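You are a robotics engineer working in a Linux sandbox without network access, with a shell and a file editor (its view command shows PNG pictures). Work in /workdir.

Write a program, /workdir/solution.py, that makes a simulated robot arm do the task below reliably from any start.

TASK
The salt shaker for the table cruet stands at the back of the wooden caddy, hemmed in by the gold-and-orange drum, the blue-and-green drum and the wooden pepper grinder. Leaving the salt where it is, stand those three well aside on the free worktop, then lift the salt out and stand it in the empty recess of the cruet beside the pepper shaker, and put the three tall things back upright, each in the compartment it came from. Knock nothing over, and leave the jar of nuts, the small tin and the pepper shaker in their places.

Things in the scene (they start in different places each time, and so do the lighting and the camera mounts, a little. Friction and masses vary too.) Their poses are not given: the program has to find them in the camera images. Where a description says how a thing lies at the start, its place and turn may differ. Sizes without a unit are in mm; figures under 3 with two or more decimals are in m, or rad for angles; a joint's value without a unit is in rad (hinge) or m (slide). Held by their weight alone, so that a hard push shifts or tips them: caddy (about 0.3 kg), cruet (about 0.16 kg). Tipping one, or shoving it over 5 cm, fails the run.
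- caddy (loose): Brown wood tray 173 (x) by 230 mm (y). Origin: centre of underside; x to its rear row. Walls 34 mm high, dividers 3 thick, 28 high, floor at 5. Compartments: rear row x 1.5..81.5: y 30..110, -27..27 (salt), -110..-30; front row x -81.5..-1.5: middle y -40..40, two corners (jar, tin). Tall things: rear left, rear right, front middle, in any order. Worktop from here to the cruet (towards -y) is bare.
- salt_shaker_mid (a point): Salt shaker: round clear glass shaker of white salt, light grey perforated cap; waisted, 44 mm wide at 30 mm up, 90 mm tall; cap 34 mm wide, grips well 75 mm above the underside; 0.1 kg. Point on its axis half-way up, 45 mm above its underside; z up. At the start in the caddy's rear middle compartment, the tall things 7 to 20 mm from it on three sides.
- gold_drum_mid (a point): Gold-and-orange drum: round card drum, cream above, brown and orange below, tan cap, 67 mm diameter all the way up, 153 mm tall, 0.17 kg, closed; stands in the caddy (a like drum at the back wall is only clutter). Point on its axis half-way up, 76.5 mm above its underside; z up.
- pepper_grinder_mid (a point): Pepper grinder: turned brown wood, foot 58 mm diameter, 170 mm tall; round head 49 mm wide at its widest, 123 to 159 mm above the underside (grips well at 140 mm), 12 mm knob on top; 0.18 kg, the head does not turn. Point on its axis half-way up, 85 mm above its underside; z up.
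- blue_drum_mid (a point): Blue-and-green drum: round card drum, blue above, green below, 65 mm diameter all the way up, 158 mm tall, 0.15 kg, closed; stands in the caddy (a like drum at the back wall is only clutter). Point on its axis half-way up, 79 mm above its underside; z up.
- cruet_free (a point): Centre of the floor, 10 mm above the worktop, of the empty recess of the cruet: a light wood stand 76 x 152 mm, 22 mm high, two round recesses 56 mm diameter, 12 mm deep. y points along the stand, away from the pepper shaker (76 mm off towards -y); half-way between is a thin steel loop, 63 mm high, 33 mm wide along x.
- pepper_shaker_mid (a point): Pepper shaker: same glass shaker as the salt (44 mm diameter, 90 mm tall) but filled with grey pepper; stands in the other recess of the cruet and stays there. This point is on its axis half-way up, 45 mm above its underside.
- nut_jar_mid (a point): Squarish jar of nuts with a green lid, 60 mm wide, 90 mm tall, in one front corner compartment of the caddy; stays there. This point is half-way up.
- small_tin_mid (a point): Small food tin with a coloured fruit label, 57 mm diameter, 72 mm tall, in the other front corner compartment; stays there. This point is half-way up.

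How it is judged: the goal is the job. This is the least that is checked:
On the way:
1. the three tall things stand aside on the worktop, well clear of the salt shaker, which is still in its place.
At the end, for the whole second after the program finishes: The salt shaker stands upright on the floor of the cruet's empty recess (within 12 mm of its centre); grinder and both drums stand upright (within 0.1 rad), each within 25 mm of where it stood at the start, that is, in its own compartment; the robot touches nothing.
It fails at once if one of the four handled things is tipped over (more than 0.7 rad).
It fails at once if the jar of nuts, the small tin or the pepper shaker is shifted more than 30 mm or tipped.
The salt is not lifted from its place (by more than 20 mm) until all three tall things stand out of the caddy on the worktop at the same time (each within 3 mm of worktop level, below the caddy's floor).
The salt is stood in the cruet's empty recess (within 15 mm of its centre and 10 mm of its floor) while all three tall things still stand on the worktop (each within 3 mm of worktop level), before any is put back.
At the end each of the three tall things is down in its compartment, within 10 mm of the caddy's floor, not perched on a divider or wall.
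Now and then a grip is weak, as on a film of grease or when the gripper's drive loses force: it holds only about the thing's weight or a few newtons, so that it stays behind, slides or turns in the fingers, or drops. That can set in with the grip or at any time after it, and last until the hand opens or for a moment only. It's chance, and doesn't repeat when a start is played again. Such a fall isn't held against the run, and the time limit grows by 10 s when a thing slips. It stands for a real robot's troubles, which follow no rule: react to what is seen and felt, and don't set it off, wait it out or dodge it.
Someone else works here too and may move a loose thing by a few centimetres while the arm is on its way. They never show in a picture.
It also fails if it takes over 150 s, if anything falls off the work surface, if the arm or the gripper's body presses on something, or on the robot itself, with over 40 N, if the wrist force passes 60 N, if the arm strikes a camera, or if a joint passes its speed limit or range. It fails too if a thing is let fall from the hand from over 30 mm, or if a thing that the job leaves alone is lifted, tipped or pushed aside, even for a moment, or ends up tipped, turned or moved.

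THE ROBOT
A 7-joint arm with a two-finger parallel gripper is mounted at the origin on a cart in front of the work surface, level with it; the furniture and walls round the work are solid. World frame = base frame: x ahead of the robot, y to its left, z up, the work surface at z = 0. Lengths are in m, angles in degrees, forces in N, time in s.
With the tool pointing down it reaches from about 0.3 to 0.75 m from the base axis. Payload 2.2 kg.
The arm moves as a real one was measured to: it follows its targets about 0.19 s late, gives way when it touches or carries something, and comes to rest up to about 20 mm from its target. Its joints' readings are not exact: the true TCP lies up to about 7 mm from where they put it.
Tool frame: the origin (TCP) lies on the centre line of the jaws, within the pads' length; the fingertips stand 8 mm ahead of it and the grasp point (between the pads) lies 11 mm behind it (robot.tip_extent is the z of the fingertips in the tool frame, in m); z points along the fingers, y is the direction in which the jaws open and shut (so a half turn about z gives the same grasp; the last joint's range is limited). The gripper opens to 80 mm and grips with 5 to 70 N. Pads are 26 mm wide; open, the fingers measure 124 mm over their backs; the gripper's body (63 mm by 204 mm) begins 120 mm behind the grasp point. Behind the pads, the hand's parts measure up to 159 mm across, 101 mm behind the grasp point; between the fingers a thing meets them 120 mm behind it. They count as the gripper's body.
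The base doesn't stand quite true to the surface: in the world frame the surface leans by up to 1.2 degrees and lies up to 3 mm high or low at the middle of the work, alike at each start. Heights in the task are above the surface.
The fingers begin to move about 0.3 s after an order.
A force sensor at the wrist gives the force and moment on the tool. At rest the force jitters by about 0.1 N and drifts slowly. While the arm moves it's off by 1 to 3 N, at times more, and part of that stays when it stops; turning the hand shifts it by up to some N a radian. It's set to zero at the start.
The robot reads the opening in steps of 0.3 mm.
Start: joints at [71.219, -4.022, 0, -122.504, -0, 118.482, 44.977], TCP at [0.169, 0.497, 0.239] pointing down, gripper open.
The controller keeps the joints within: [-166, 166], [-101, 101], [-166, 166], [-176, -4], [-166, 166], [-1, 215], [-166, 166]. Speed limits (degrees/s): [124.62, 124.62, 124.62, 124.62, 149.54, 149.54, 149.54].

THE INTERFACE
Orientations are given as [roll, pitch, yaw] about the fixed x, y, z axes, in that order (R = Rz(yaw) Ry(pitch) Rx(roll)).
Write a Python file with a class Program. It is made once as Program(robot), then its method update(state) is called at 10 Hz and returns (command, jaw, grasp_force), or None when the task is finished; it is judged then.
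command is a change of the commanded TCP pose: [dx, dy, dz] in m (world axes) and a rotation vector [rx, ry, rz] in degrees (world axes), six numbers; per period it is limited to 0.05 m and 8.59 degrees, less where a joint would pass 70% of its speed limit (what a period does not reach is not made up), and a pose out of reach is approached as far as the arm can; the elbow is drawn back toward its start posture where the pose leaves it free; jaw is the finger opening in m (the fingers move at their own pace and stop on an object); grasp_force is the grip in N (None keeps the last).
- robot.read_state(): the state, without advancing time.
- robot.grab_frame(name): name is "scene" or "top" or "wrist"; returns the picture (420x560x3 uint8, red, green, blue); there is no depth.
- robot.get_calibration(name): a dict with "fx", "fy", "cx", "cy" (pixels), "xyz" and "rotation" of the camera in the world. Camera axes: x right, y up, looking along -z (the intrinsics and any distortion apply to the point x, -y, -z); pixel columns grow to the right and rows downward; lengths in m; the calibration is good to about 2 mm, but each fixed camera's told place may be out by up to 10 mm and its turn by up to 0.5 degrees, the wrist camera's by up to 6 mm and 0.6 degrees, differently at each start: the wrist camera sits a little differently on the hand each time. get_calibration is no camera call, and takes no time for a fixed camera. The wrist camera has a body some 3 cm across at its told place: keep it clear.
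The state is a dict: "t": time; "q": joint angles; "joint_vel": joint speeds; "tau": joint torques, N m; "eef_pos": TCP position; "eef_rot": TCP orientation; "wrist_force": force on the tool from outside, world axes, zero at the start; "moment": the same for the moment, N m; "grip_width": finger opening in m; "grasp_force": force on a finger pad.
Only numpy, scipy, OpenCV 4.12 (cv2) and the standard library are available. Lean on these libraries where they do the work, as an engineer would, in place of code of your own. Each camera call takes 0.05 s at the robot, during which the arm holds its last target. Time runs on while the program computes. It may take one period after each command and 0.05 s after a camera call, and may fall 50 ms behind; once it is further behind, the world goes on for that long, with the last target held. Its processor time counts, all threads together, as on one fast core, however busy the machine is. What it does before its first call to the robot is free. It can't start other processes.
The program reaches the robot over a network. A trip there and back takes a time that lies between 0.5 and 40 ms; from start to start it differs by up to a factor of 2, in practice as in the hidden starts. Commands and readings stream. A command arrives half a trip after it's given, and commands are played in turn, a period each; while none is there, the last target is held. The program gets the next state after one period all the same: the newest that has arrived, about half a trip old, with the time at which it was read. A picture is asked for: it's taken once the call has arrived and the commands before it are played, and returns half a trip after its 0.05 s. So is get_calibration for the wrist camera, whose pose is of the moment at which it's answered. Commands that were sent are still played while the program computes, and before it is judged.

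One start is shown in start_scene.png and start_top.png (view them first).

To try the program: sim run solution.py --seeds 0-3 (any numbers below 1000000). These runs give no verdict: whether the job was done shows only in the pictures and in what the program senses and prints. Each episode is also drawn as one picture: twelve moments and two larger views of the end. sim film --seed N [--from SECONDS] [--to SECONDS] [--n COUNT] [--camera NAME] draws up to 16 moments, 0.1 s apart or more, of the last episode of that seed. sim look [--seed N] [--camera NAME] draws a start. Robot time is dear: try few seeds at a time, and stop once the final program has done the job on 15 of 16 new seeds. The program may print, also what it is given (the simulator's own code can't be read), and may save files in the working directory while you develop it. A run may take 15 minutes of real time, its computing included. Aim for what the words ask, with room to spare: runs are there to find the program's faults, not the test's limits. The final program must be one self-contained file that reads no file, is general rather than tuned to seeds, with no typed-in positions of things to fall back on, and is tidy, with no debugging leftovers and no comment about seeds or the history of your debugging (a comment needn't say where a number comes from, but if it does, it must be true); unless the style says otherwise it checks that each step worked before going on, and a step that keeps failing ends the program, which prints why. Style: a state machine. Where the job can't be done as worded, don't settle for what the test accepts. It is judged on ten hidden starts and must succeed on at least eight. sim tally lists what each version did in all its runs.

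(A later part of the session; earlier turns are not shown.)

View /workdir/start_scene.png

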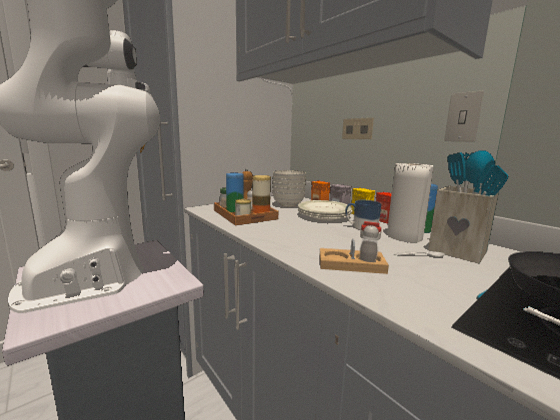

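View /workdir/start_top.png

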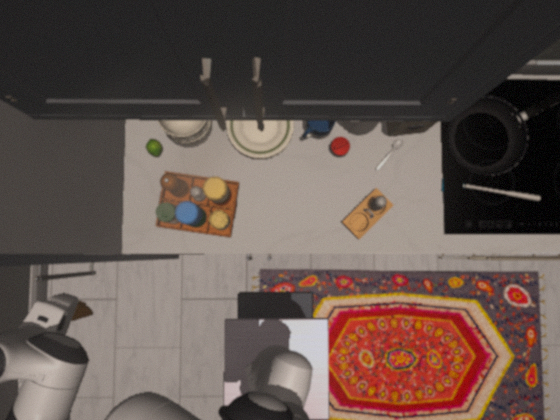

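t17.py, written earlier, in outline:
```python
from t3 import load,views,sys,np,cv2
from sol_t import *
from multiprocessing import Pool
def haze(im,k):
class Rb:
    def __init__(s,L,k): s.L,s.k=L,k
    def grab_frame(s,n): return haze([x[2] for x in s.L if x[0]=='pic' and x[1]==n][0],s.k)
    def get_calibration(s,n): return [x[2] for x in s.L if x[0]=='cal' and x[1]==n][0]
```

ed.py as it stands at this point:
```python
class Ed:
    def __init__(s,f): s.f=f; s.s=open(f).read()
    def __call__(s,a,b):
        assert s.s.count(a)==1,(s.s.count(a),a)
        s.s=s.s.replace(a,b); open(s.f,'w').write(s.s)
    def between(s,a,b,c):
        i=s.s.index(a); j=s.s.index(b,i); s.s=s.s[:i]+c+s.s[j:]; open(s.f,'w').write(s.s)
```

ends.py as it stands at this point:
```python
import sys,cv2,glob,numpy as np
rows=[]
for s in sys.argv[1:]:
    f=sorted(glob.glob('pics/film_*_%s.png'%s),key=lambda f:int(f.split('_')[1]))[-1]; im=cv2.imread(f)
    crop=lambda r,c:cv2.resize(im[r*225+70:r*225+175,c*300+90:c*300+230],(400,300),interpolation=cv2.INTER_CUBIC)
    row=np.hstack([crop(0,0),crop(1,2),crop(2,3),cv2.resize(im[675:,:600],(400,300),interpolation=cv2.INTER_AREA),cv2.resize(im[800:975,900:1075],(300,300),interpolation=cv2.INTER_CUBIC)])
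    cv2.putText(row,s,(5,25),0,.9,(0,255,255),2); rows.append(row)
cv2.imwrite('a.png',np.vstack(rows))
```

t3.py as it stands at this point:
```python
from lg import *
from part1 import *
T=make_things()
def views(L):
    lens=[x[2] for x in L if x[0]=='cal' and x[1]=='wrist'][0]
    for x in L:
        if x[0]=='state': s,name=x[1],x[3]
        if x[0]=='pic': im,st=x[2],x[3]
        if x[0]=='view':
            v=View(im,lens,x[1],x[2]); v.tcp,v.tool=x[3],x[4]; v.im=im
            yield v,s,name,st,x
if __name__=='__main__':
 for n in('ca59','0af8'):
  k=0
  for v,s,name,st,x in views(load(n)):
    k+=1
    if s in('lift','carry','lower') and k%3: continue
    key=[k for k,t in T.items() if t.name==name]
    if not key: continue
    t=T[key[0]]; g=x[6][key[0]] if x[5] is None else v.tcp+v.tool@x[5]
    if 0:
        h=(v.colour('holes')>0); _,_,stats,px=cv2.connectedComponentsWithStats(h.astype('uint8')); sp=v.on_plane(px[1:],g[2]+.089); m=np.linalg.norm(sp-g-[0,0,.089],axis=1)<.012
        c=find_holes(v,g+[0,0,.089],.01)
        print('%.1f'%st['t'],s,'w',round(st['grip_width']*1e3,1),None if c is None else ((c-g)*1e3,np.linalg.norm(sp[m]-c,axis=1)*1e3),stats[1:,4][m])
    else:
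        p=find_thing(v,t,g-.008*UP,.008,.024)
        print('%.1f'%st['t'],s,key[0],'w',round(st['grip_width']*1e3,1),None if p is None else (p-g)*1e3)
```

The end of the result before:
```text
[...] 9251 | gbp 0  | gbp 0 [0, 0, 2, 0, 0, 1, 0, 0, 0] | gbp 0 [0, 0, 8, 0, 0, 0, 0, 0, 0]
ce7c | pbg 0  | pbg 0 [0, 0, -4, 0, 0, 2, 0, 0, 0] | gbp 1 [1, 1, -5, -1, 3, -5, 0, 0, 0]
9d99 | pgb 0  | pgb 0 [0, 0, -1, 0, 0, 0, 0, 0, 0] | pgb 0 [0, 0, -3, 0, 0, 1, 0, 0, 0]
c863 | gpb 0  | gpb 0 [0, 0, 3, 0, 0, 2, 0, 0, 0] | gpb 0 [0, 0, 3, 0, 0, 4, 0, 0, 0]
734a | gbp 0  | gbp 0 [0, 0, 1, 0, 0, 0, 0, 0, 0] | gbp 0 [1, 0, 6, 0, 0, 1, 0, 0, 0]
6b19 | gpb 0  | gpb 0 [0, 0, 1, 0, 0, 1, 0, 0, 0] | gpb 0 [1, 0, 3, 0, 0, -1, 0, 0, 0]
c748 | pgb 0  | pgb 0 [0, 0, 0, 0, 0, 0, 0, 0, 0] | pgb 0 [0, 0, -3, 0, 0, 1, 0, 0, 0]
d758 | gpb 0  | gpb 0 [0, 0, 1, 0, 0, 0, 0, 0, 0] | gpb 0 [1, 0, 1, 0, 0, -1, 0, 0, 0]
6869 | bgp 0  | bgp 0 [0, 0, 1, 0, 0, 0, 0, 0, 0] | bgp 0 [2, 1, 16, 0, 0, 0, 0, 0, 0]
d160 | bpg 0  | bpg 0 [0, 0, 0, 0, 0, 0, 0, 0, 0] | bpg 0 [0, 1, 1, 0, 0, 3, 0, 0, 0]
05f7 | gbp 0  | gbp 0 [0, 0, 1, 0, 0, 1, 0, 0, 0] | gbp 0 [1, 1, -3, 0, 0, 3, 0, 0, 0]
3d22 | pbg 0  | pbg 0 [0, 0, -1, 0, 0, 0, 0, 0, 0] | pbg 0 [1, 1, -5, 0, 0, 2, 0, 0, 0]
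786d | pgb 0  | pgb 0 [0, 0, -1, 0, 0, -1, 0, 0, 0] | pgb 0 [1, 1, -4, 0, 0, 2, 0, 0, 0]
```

```bash
cd /workdir && export OMP_NUM_THREADS=1; cat > t18.py <<'E'
from t17 import *
import sol_t
S,Rf=sol_t.search,sol_t.refine
def s2(*a):
    r=S(*a);print('  score %.2f'%r[1],end='');return r
def r2(*a):
    r=Rf(*a);print(' n',len(r[1]));return r
sol_t.search,sol_t.refine=s2,r2
L=load('ce7c');ims=[]
for k in(0,.25,.35):
    P=Program(Rb(L,k));v=P.top_view();print(k,find_trays_roughly(v,(P.caddy,P.cruet)))
    ims.append(np.vstack([P.robot.grab_frame('top')[100:280,:,::-1],np.dstack([(v.colour('wood')[100:280]*255).astype('uint8')]*3)]))
cv2.imwrite('a.png',np.hstack(ims))
E
python3 t18.py
```

View /workdir/a.png

```text
  score 0.83  score 0.63 n 201
  score 0.88  score 0.61 n 230
0 True
  score 0.77  score 0.51 n 195
  score 0.60  score 0.35 n 206
0.25 False
  score 0.69  score 0.44 n 185
  score 0.45  score 0.25 n 109
0.35 False
```

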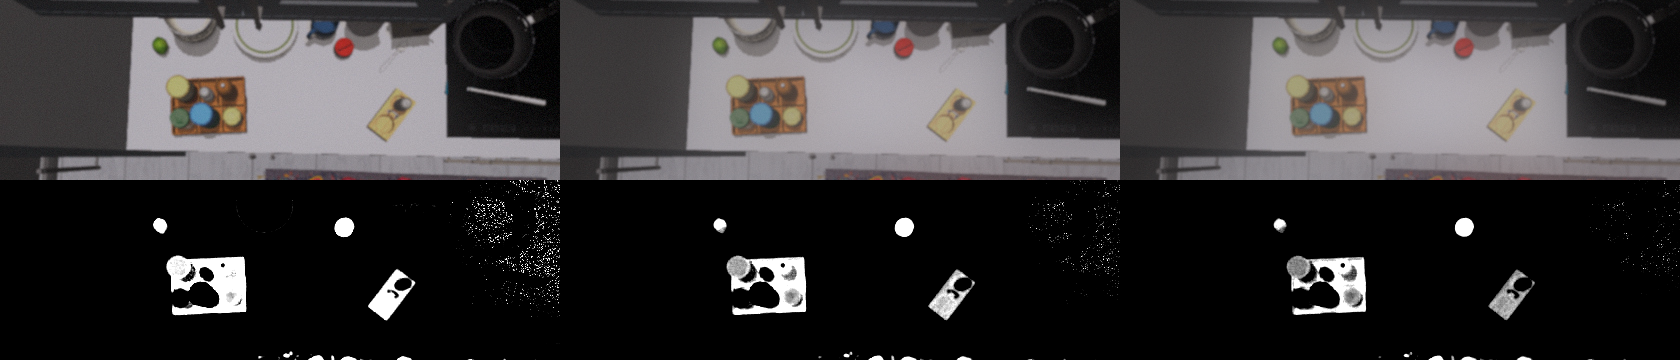

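```bash
cd /workdir && export OMP_NUM_THREADS=1; python3 - <<'E'
from ed import Ed
r=Ed('part1.py')
r('def find_tray(view, tray, span, yaw_span, measure_height=True):','def find_tray(view, tray, span, yaw_span, measure_height=True, least_score=0.35):')
r('if score < 0.35 or min(front','if score < least_score or min(front')
r('find_tray(view, tray, 0.03, 0.25, measure_height=False)','find_tray(view, tray, 0.03, 0.25, measure_height=False, least_score=0.15)')
E
cat part1.py part2.py > sol_t.py; python3 t17.py | grep ce7c; cp sol_t.py solution.py; unset OMP_NUM_THREADS; sim run solution.py --seeds 106,108,109,110 | grep -v drawn; python3 ends.py 106 108 109 110
```

View /workdir/a.png

```text
ce7c | pbg 0  | pbg 0 [0, 0, -4, 0, 0, 2, 0, 0, 0] | pbg 0 [1, 1, -5, 2, 0, 8, 0, 0, 0]
seed 106: ran (101.66 s, 1.32 s of it while the program computed)
  peaks (forces smoothed over 0.04 s; joint_speed as a share of its limit): {'wrist_N': 5.98, 'joint_speed': 0.46}
  printed:
    15.3 s: pepper grinder placed (aside)
    27.8 s: gold-and-orange drum placed (aside)
    40.8 s: blue-and-green drum placed (aside)
    58.1 s: salt shaker placed (cruet)
    71.6 s: blue-and-green drum placed (home)
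    85.9 s: gold-and-orange drum placed (home)
    99.8 s: pepper grinder placed (home)
    finished
seed 108: ran (103.46 s, 1.5 s of it while the program computed)
  peaks (forces smoothed over 0.04 s; joint_speed as a share of its limit): {'wrist_N': 6.67, 'joint_speed': 0.33}
  printed:
    15.8 s: blue-and-green drum placed (aside)
    28.6 s: pepper grinder placed (aside)
    41.8 s: gold-and-orange drum placed (aside)
    60.2 s: salt shaker placed (cruet)
    74.1 s: gold-and-orange drum placed (home)
    87.4 s: pepper grinder placed (home)
    101.6 s: blue-and-green drum placed (home)
    finished
seed 109: ran (101.17 s, 1.48 s of it while the program computed)
  peaks (forces smoothed over 0.04 s; joint_speed as a share of its limit): {'wrist_N': 6.45, 'joint_speed': 0.34}
  printed:
    15.5 s: pepper grinder placed (aside)
    28.0 s: gold-and-orange drum placed (aside)
    41.0 s: blue-and-green drum placed (aside)
    58.2 s: salt shaker placed (cruet)
    72.0 s: blue-and-green drum placed (home)
    85.5 s: gold-and-orange drum placed (home)
    99.3 s: pepper grinder placed (home)
    finished
seed 110: ran (98.61 s, 1.25 s of it while the program computed)
  peaks (forces smoothed over 0.04 s; joint_speed as a share of its limit): {'wrist_N': 7.64, 'joint_speed': 0.29}
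  printed:
    15.4 s: pepper grinder placed (aside)
    27.7 s: blue-and-green drum placed (aside)
    39.9 s: gold-and-orange drum placed (aside)
    56.6 s: salt shaker placed (cruet)
    70.1 s: gold-and-orange drum placed (home)
    83.2 s: blue-and-green drum placed (home)
    96.7 s: pepper grinder placed (home)
    finished
4 run
```

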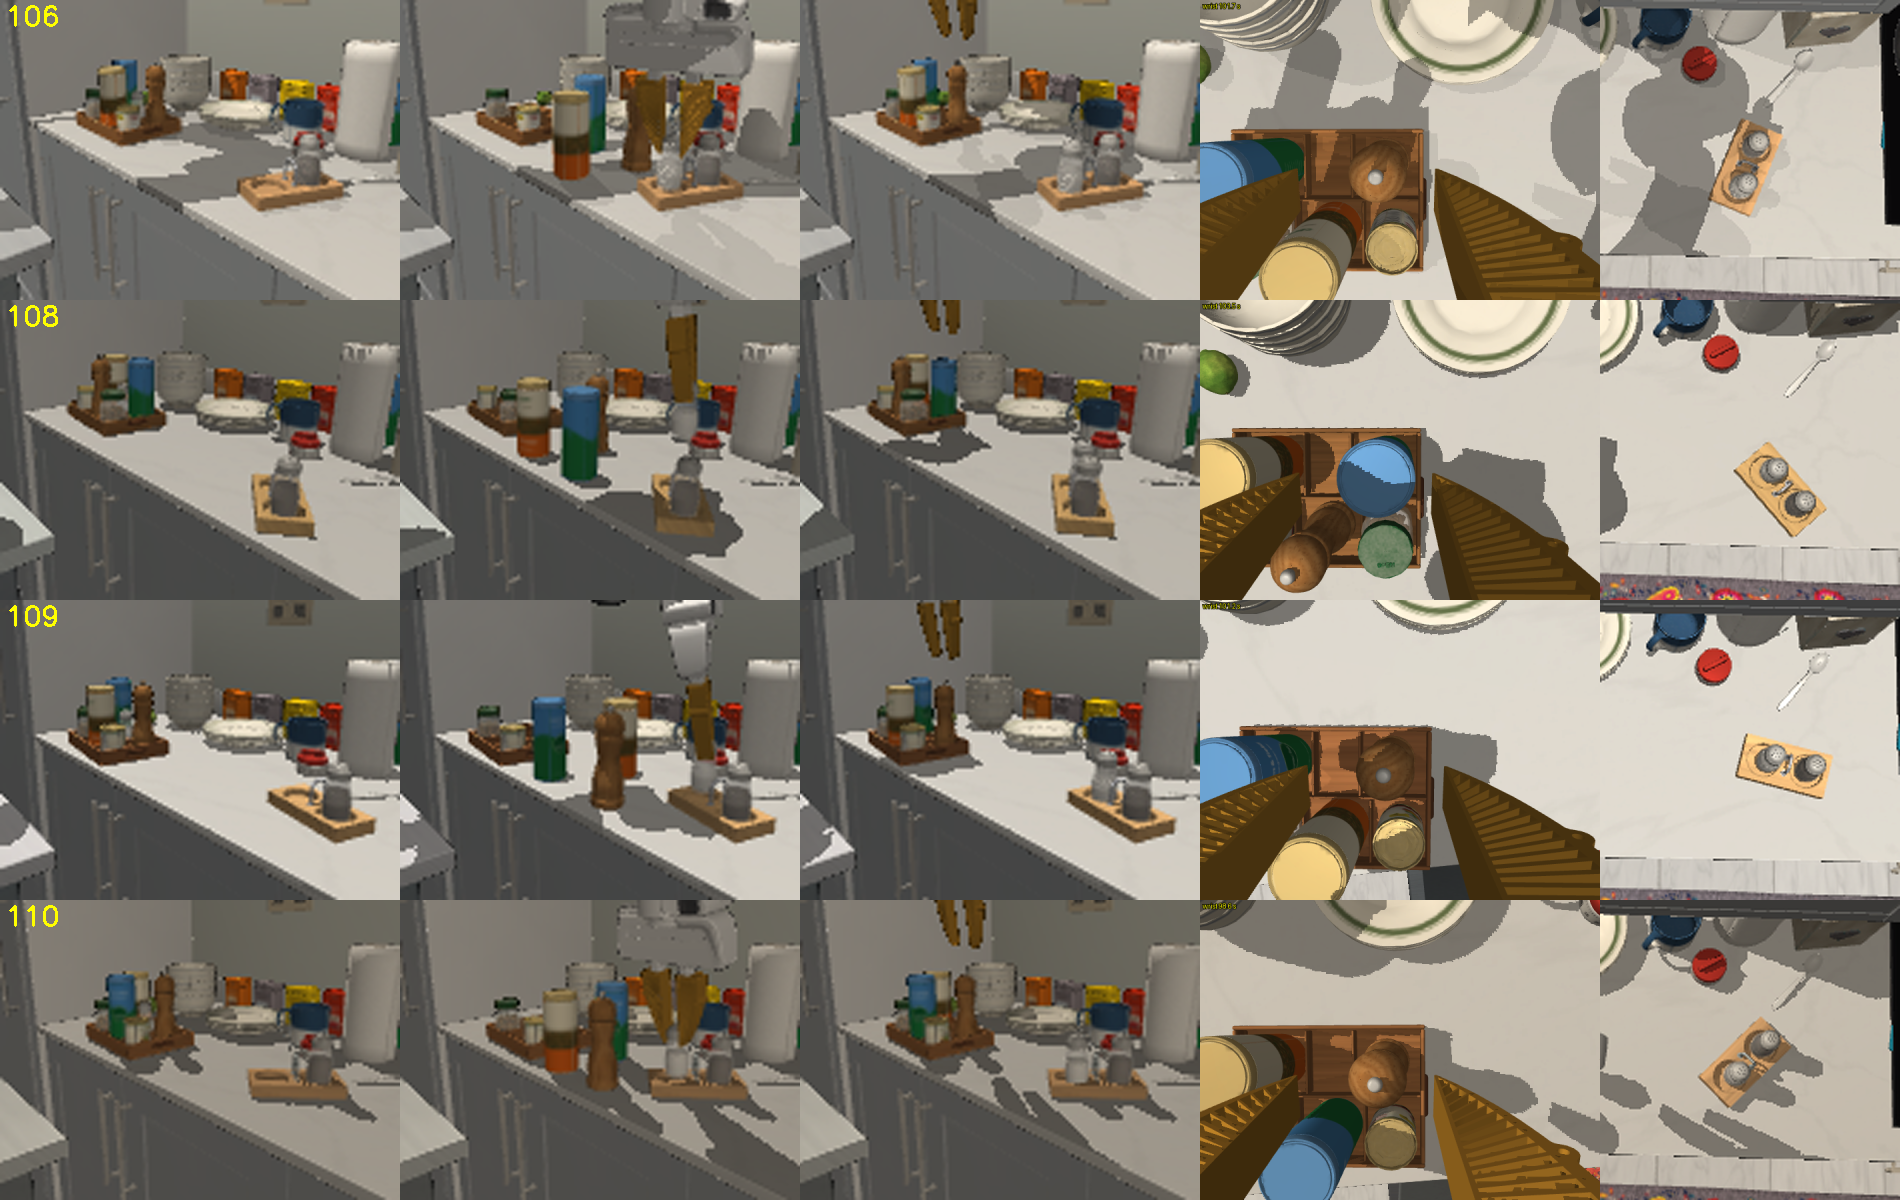

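```bash
cd /workdir && sim run solution.py --seeds 111-114 | grep -v "drawn\|placed (a\|placed (h"; python3 ends.py 111 112 113 114
```

View /workdir/a.png

```text
seed 111: ran (124.65 s, 1.62 s of it while the program computed)
  peaks (forces smoothed over 0.04 s; joint_speed as a share of its limit): {'wrist_N': 6.27, 'joint_speed': 0.37}
  printed:
    46.4 s: salt shaker: the grip is weak
    49.1 s: salt shaker: not yet in its place
    53.7 s: salt shaker: the grip is weak
    56.3 s: salt shaker: not yet in its place
    60.9 s: salt shaker: the grip is weak
    63.7 s: salt shaker: not yet in its place
    80.8 s: salt shaker placed (cruet)
    finished
seed 112: ran (99.46 s, 1.17 s of it while the program computed)
  peaks (forces smoothed over 0.04 s; joint_speed as a share of its limit): {'wrist_N': 6.53, 'joint_speed': 0.41}
  printed:
    57.0 s: salt shaker placed (cruet)
    finished
seed 113: ran (101.39 s, 0.93 s of it while the program computed)
  peaks (forces smoothed over 0.04 s; joint_speed as a share of its limit): {'wrist_N': 5.87, 'joint_speed': 0.3}
  printed:
    58.4 s: salt shaker placed (cruet)
    finished
seed 114: ran (100.61 s, 0.79 s of it while the program computed)
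  peaks (forces smoothed over 0.04 s; joint_speed as a share of its limit): {'wrist_N': 5.8, 'joint_speed': 0.36}
  printed:
    57.8 s: salt shaker placed (cruet)
    finished
4 run
```

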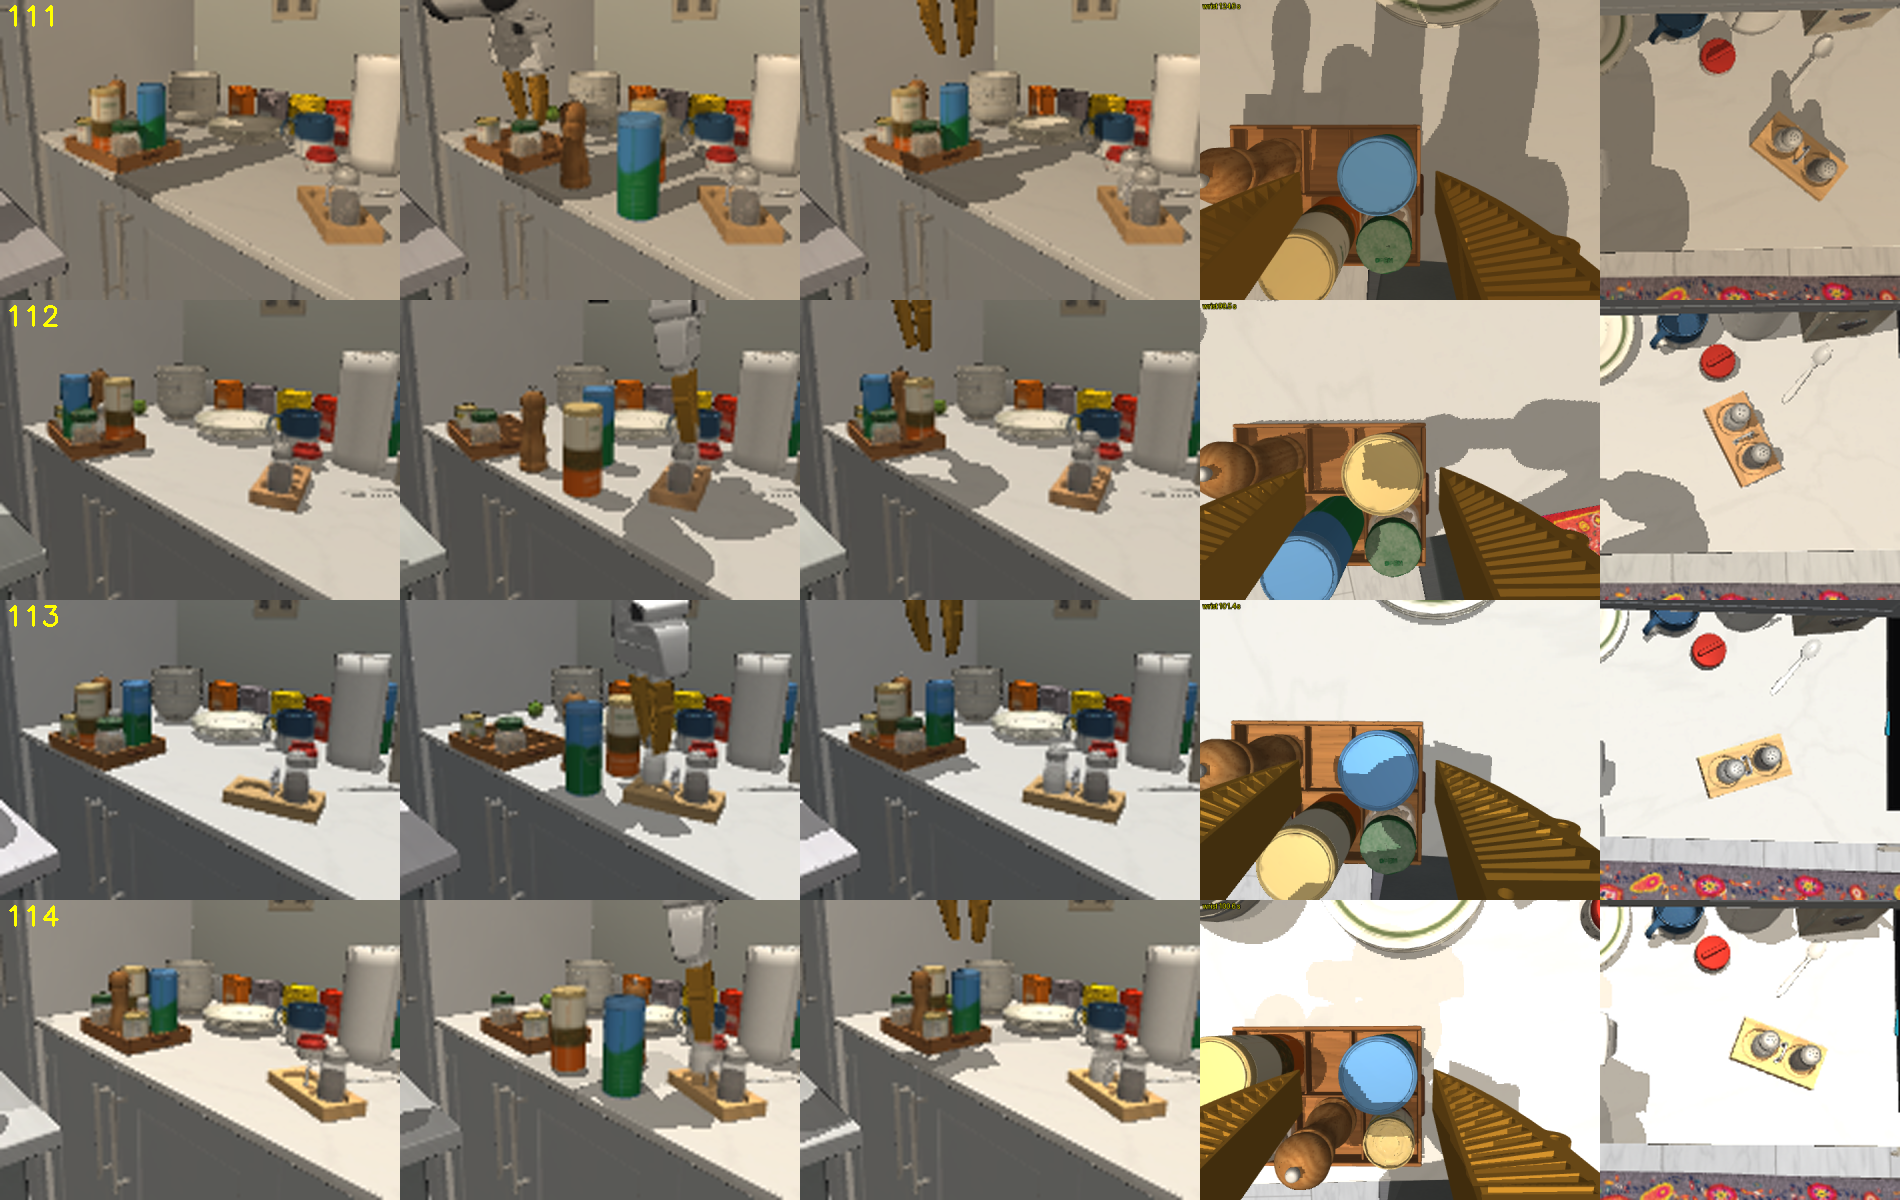

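```bash
cd /workdir && (cat part1.py part2.py tail.py; cat <<'E'

_R = Program
class Program(_R):
    def update(s, st):
        return None if st['t'] > 62 else super().update(st)
E
) > dev.py; sim run dev.py --seeds 111
```

```text
seed 111: ran (63.38 s, 1.18 s of it while the program computed)
  peaks (forces smoothed over 0.04 s; joint_speed as a share of its limit): {'wrist_N': 6.82, 'joint_speed': 0.37}
  printed:
    /workdir/logs/230252_9adc.pkl
     survey@0.0 measure@1.9
    15.6 s: blue-and-green drum placed (aside)
     next_job@3.4 reach@3.4 grasp@5.1 lift@7.5 carry@9.2 lower@11.6 release@13.8 verify@15.3
    28.3 s: gold-and-orange drum placed (aside)
     next_job@15.6 reach@15.6 grasp@17.7 lift@20.2 carry@21.9 lower@24.3 release@26.6 verify@28.0
    41.2 s: pepper grinder placed (aside)
     next_job@28.3 reach@28.3 grasp@30.5 lift@32.8 carry@34.6 lower@36.9 release@39.3 verify@40.8
    59.0 s: salt shaker placed (cruet)
     next_job@41.2 reach@41.2 grasp@44.4 lift@46.7 carry@49.1 lower@53.9 release@56.9 verify@58.7
seed 111 drawn, picture: /workdir/pics/film_52_111.png
1 run
```

```bash
cd /workdir && export OMP_NUM_THREADS=1; python3 lg.py 9adc 45.5 50 | cut -c1-200; sim film --seed 111 --from 45 --to 48 --n 8 --camera wrist; python3 - <<'E'
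from t3 import *
ims=[]
for n in ('9adc','98a1','786d'):
  o=[]
  for v,s,name,st,x in views(load(n)):
    if name=='salt shaker' and st['grip_width']<.04 and s in('grasp','lift','carry','lower'):
        t=T['salt'];g=v.tcp+v.tool@x[5] if x[5] is not None else x[6]['salt']
        r=[find_holes(v,d,g+.081*UP,.008,t.mark_radius,True) for d in(.58,.44,.32,.22)]
        o.append('%.1f %s '%(st['t'],s)+' '.join('None' if p is None else '%.1f'%((v.tool.T@(p-v.tcp))[2]*1e3) for p in r))
        if n=='9adc' and len(ims)<8:
            c=v.project(g+.089*UP).astype(int); sl=np.s_[c[1]-45:c[1]+45,c[0]-45:c[0]+45]
            ims.append(cv2.resize(np.vstack([v.im[sl][...,::-1],np.dstack([(v.colour('holes')[sl]*255).astype('uint8')]*3)]),None,fx=2.5,fy=2.5,interpolation=0))
  print(n,*o[:14],sep='\n')
cv2.imwrite('a.png',np.hstack(ims))
E
```

View /workdir/a.png

```text
45.52 grasp   [467.5 163.2  70.1] [-3.5 -0.9  3.7] [ 0.   0.4 -0. ] b [6.7 1.4 8.5] F [-0.6 -2.  -0.4] w 58.0 0
45.62 grasp   [467.5 163.2  70.1] [-3.5 -0.7  1.6] [0.1 0.4 0. ] b [7.5 1.5 8.2] F [-0.6 -1.9 -0.1] w 58.0 0
45.73 grasp   [467.5 163.2  70.1] [-2.8 -0.3  1.9] [0.1 0.2 0. ] b [7.9 1.5 7.5] F [-0.4 -1.8  0.2] w 58.0 0
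45.83 grasp   [467.5 163.2  70.1] [-2.1  0.1  2.3] [0.1 0.1 0. ] b [7.9 1.5 7.5] F [-0.6 -1.7  0.1] w 58.0 0
45.98 grasp   [467.5 163.2  70.1] [-1.6  0.2  2.6] [0.1 0.  0. ] b [7.9 1.5 7.5] F [-0.6 -1.7  0.2] w 58.0 0
46.08 grasp   [467.5 163.2  70.1] [-1.5  0.1  2.6] [ 0.1 -0.  -0. ] b [7.9 1.5 7.5] F [-0.7 -1.8  0.2] w 58.0 0
46.18 grasp   [467.5 163.2  70.1] [-1.4  0.   2.6] [ 0.1 -0.  -0. ] b [7.9 1.5 7.5] F [-0.7 -1.8  0.2] w 58.0 0
46.28 grasp   [467.5 163.2  70.1] [-1.4 -0.   2.6] [ 0.1 -0.  -0. ] b [7.9 1.5 7.5] F [-0.7 -1.8  0.2] w 53.1 0
46.38 grasp   [467.5 163.2  70.1] [-1.4 -0.   2.6] [ 0.1 -0.  -0. ] b [7.9 1.5 7.5] F [-0.6 -1.8  0.1] w 43.8 0
46.48 grasp   [467.5 163.2  70.1] [-1.4  0.   2.7] [ 0.1 -0.  -0. ] b [7.9 1.5 7.5] F [-0.7 -1.4  0. ] w 34.1 0
46.58 grasp   [467.5 163.2  70.1] [-1.3  0.   2.7] [ 0.1 -0.  -0. ] b [7.9 1.5 7.5] F [-0.6 -1.7  0.1] w 30.3 40
      held [ 11.5   1.3 -55.5]
46.68 lift    [467.4 163.2  71.3] [-1.3  0.   1.4] [ 0.1 -0.   0. ] b [7.7 1.4 6.5] F [-0.6 -1.8  0.3] w 30.3 40
46.85 lift    [467.2 163.2  74.4] [-1.  -0.  -1.7] [ 0.1 -0.   0. ] b [8.2 1.4 6. ] F [-0.6 -1.8  0.3] w 30.3 40
      held [-0. -0.  0.]
46.95 lift    [466.8 163.3  78.4] [-0.7 -0.1 -5.7] [ 0.1 -0.  -0. ] b [8.7 1.5 5.8] F [-0.7 -1.5  0.2] w 30.3 40
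47.12 lift    [466.5 163.3  82.4] [-0.1 -0.5 -9.6] [ 0.1 -0.  -0.1] b [8.7 1.7 6.1] F [-0.6 -1.8 -0.6] w 30.3 40
47.22 lift    [466.3 163.3  85.5] [  0.5  -0.9 -12.5] [ 0.  -0.  -0.1] b [8.6 2.  6.5] F [-0.6 -2.1 -1.1] w 30.3 40
      held [ 0.2 -0.2  0. ]
47.32 lift    [466.2 163.3  86.7] [  1.   -1.  -12.8] [-0.   0.  -0.1] b [8.4 2.2 7. ] F [-0.6 -1.5 -1.2] w 30.3 40
47.48 lift    [466.2 163.3  89. ] [  2.   -0.5 -10.5] [-0.2  0.  -0.1] b [7.7 2.1 7.7] F [-0.7 -1.8 -0.8] w 30.3 40
47.58 lift    [466.2 163.3  95.4] [  2.2  -0.2 -14.2] [-0.2 -0.1 -0. ] b [7.1 2.1 8.3] F [-0.9 -1.7 -0.8] w 30.3 40
      held [-0.2 -0.6  0.1]
47.68 lift    [466.2 163.3 105.2] [  2.3  -0.2 -21.7] [-0.3 -0.1 -0. ] b [6.6 2.2 8.5] F [-0.7 -1.8 -1. ] w 30.3 40
47.85 lift    [466.2 163.3 117.7] [  2.9  -0.4 -27.9] [-0.3 -0.2 -0.2] b [5.7 2.5 8.5] F [-0.8 -1.5 -1. ] w 30.3 40
47.95 lift    [466.2 163.3 132.3] [  4.   -0.1 -36.8] [-0.3 -0.3 -0.3] b [4.3 2.3 8.5] F [-0.8 -1.9 -2.2] w 30.3 40
      held [-0.7 -0.5  0.3]
48.05 lift    [466.2 163.3 148.3] [  5.8   0.5 -43.7] [-0.2 -0.4 -0.3] b [2.4 1.9 8.5] F [-1.  -1.6 -1.9] w 30.3 40
48.22 lift    [466.2 163.3 165. ] [  8.2   1.5 -38.5] [-0.2 -0.5 -0.3] b [-0.3  1.3  8.5] F [-1.1 -1.4 -0.4] w 30.3 40
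48.32 lift    [466.2 163.3 181.6] [  7.8   1.4 -43.3] [-0.2 -0.6 -0.2] b [-1.8  1.1  8.4] F [-0.3 -1.8 -1.3] w 30.3 40
      held [-0.3 -0.6  0.3]
48.42 lift    [466.2 163.3 197.6] [  5.7   0.8 -46.9] [-0.3 -0.4 -0.2] b [-2.1  1.2  8.4] F [-1.4 -1.9 -1.2] w 30.3 40
48.58 lift    [466.2 163.3 212.2] [  2.9   0.1 -36.2] [-0.3 -0.2 -0.2] b [-2.   1.4  8.4] F [-0.3 -1.7 -0.7] w 30.3 40
48.68 lift    [466.2 163.3 224.7] [  1.7  -0.1 -35.8] [-0.2 -0.3 -0.1] b [-2.4  1.4  8.3] F [-1.  -2.  -1.3] w 30.3 40
      held [-0.5 -0.5  0.6]
48.78 lift    [466.2 163.3 234.6] [  0.5  -0.3 -33.3] [-0.2 -0.3 -0.1] b [-2.5  1.4  8.3] F [-1.2 -1.7 -2. ] w 30.3 40
48.95 lift    [466.2 163.3 240.9] [  0.   -0.2 -18.3] [-0.1 -0.2 -0.1] b [-2.2  1.5  8.2] F [-0.9 -1.8  0. ] w 30.3 40
49.05 lift    [466.2 163.3 243.2] [ -0.2  -0.2 -11.7] [-0.1 -0.3 -0. ] b [-2.1  1.6  8.1] F [-0.4 -1.7 -1.1] w 30.3 40
      held [-0.3 -0.2  0.2]
49.15 carry   [466.2 163.3 246. ] [-0.7 -0.2 -7.4] [-0.1 -0.2 -0. ] b [-1.9  1.6  8. ] F [-0.7 -1.4 -1.1] w 30.3 40
49.31 carry   [466.2 163.3 252. ] [-0.6 -0.1 -5.8] [-0.  -0.2  0. ] b [-1.8  1.6  7.6] F [-0.5 -2.2 -0.3] w 30.3 40
49.41 carry   [466.2 163.3 258. ] [-0.6 -0.  -9.9] [-0.  -0.2  0.1] b [-1.6  1.6  7.3] F [-0.6 -1.8 -0.9] w 30.3 40
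      held [ 0.2 -0.2  0.2]
49.51 carry   [466.2 163.3 260.7] [ -0.8  -0.1 -10.9] [-0.1 -0.   0.1] b [-1.4  1.6  7. ] F [-0.8 -2.  -1.3] w 30.3 40
49.67 carry   [466.4 160.6 260.7] [-0.6  2.8 -4.2] [-0.1  0.1  0.5] b [-1.5  1.6  6.8] F [-1.1 -1.9 -0.6] w 30.3 40
49.77 carry   [467.1 152.7 260.7] [-0.8 10.8 -0.3] [-0.   0.   1.7] b [-1.7  1.4  6.7] F [-0.6 -1.5 -0.8] w 30.3 40
      held [ 0.3 -0.1  0.2]
49.88 carry   [468.3 140.1 260.7] [-2.  22.7  1.7] [-0.   0.   3.7] b [-1.6  1.3  6.3] F [-0.6 -1.5 -0.7] w 30.3 40
picture: /workdir/pics/part_2_111.png
9adc
46.8 grasp -18.6 -18.7 -19.1 -18.1
47.0 lift -18.6 -18.7 -19.1 -18.0
47.4 lift -18.4 -18.7 -19.1 -18.0
47.8 lift -18.5 -18.6 -18.5 -17.9
48.1 lift -18.4 -18.8 -18.8 -18.1
48.5 lift -18.3 -19.0 -18.9 -18.2
48.9 lift -18.0 -19.1 -18.6 -18.3
49.2 lift -18.3 -18.8 -18.2 -17.7
49.6 carry -18.4 -18.9 -19.0 -18.0
49.9 carry -18.5 -18.8 -18.4 -17.9
50.3 carry -18.8 -19.2 -18.2 -18.3
50.7 carry -18.8 -19.4 -18.7 -18.6
51.0 carry -19.0 -19.5 -18.9 -18.8
51.4 carry -19.1 -19.5 -18.8 -18.8
98a1
45.9 grasp -23.0 -22.5 -22.5 -22.2
46.1 lift -22.7 -22.4 -22.3 -22.2
46.5 lift -23.1 -22.6 -22.0 -22.2
46.9 lift -22.3 -22.4 -22.2 -22.4
47.2 lift -22.8 -22.3 -22.1 -22.3
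47.6 lift -22.4 -22.6 -22.0 -21.9
48.0 lift -22.5 -22.4 -22.3 -22.1
48.3 carry -22.5 -22.1 -22.8 -22.7
48.7 carry -22.7 -22.6 -22.9 -22.4
49.1 carry -22.9 -22.8 -22.5 -22.5
49.4 carry -22.6 -23.0 -23.0 -22.4
49.8 carry -22.5 -22.5 -22.8 -22.5
50.2 carry -22.3 -22.4 -22.4 -22.5
50.5 carry -22.1 -22.3 -22.7 -22.5
786d
89.3 grasp -20.1 -19.6 -20.3 -20.3
89.5 lift -20.3 -19.5 -20.4 -20.0
89.9 lift -20.1 -19.5 -19.6 -19.7
90.3 lift -20.1 -19.5 -19.9 -19.9
90.6 lift -19.8 -19.5 -19.7 -19.7
91.0 lift -20.1 -19.5 -20.0 -19.7
91.4 lift -20.2 -19.8 -20.6 -19.9
91.7 lift -19.7 -19.6 -20.0 -19.5
92.1 carry -19.9 -19.7 -20.0 None
92.5 carry -20.2 -20.2 -20.0 None
92.8 carry -20.0 -20.0 -19.7 -19.6
93.2 carry -22.4 -20.2 -20.3 -20.0
93.6 carry -21.1 -20.1 -20.6 -20.2
93.9 carry -20.7 -20.1 -20.7 -20.0
```

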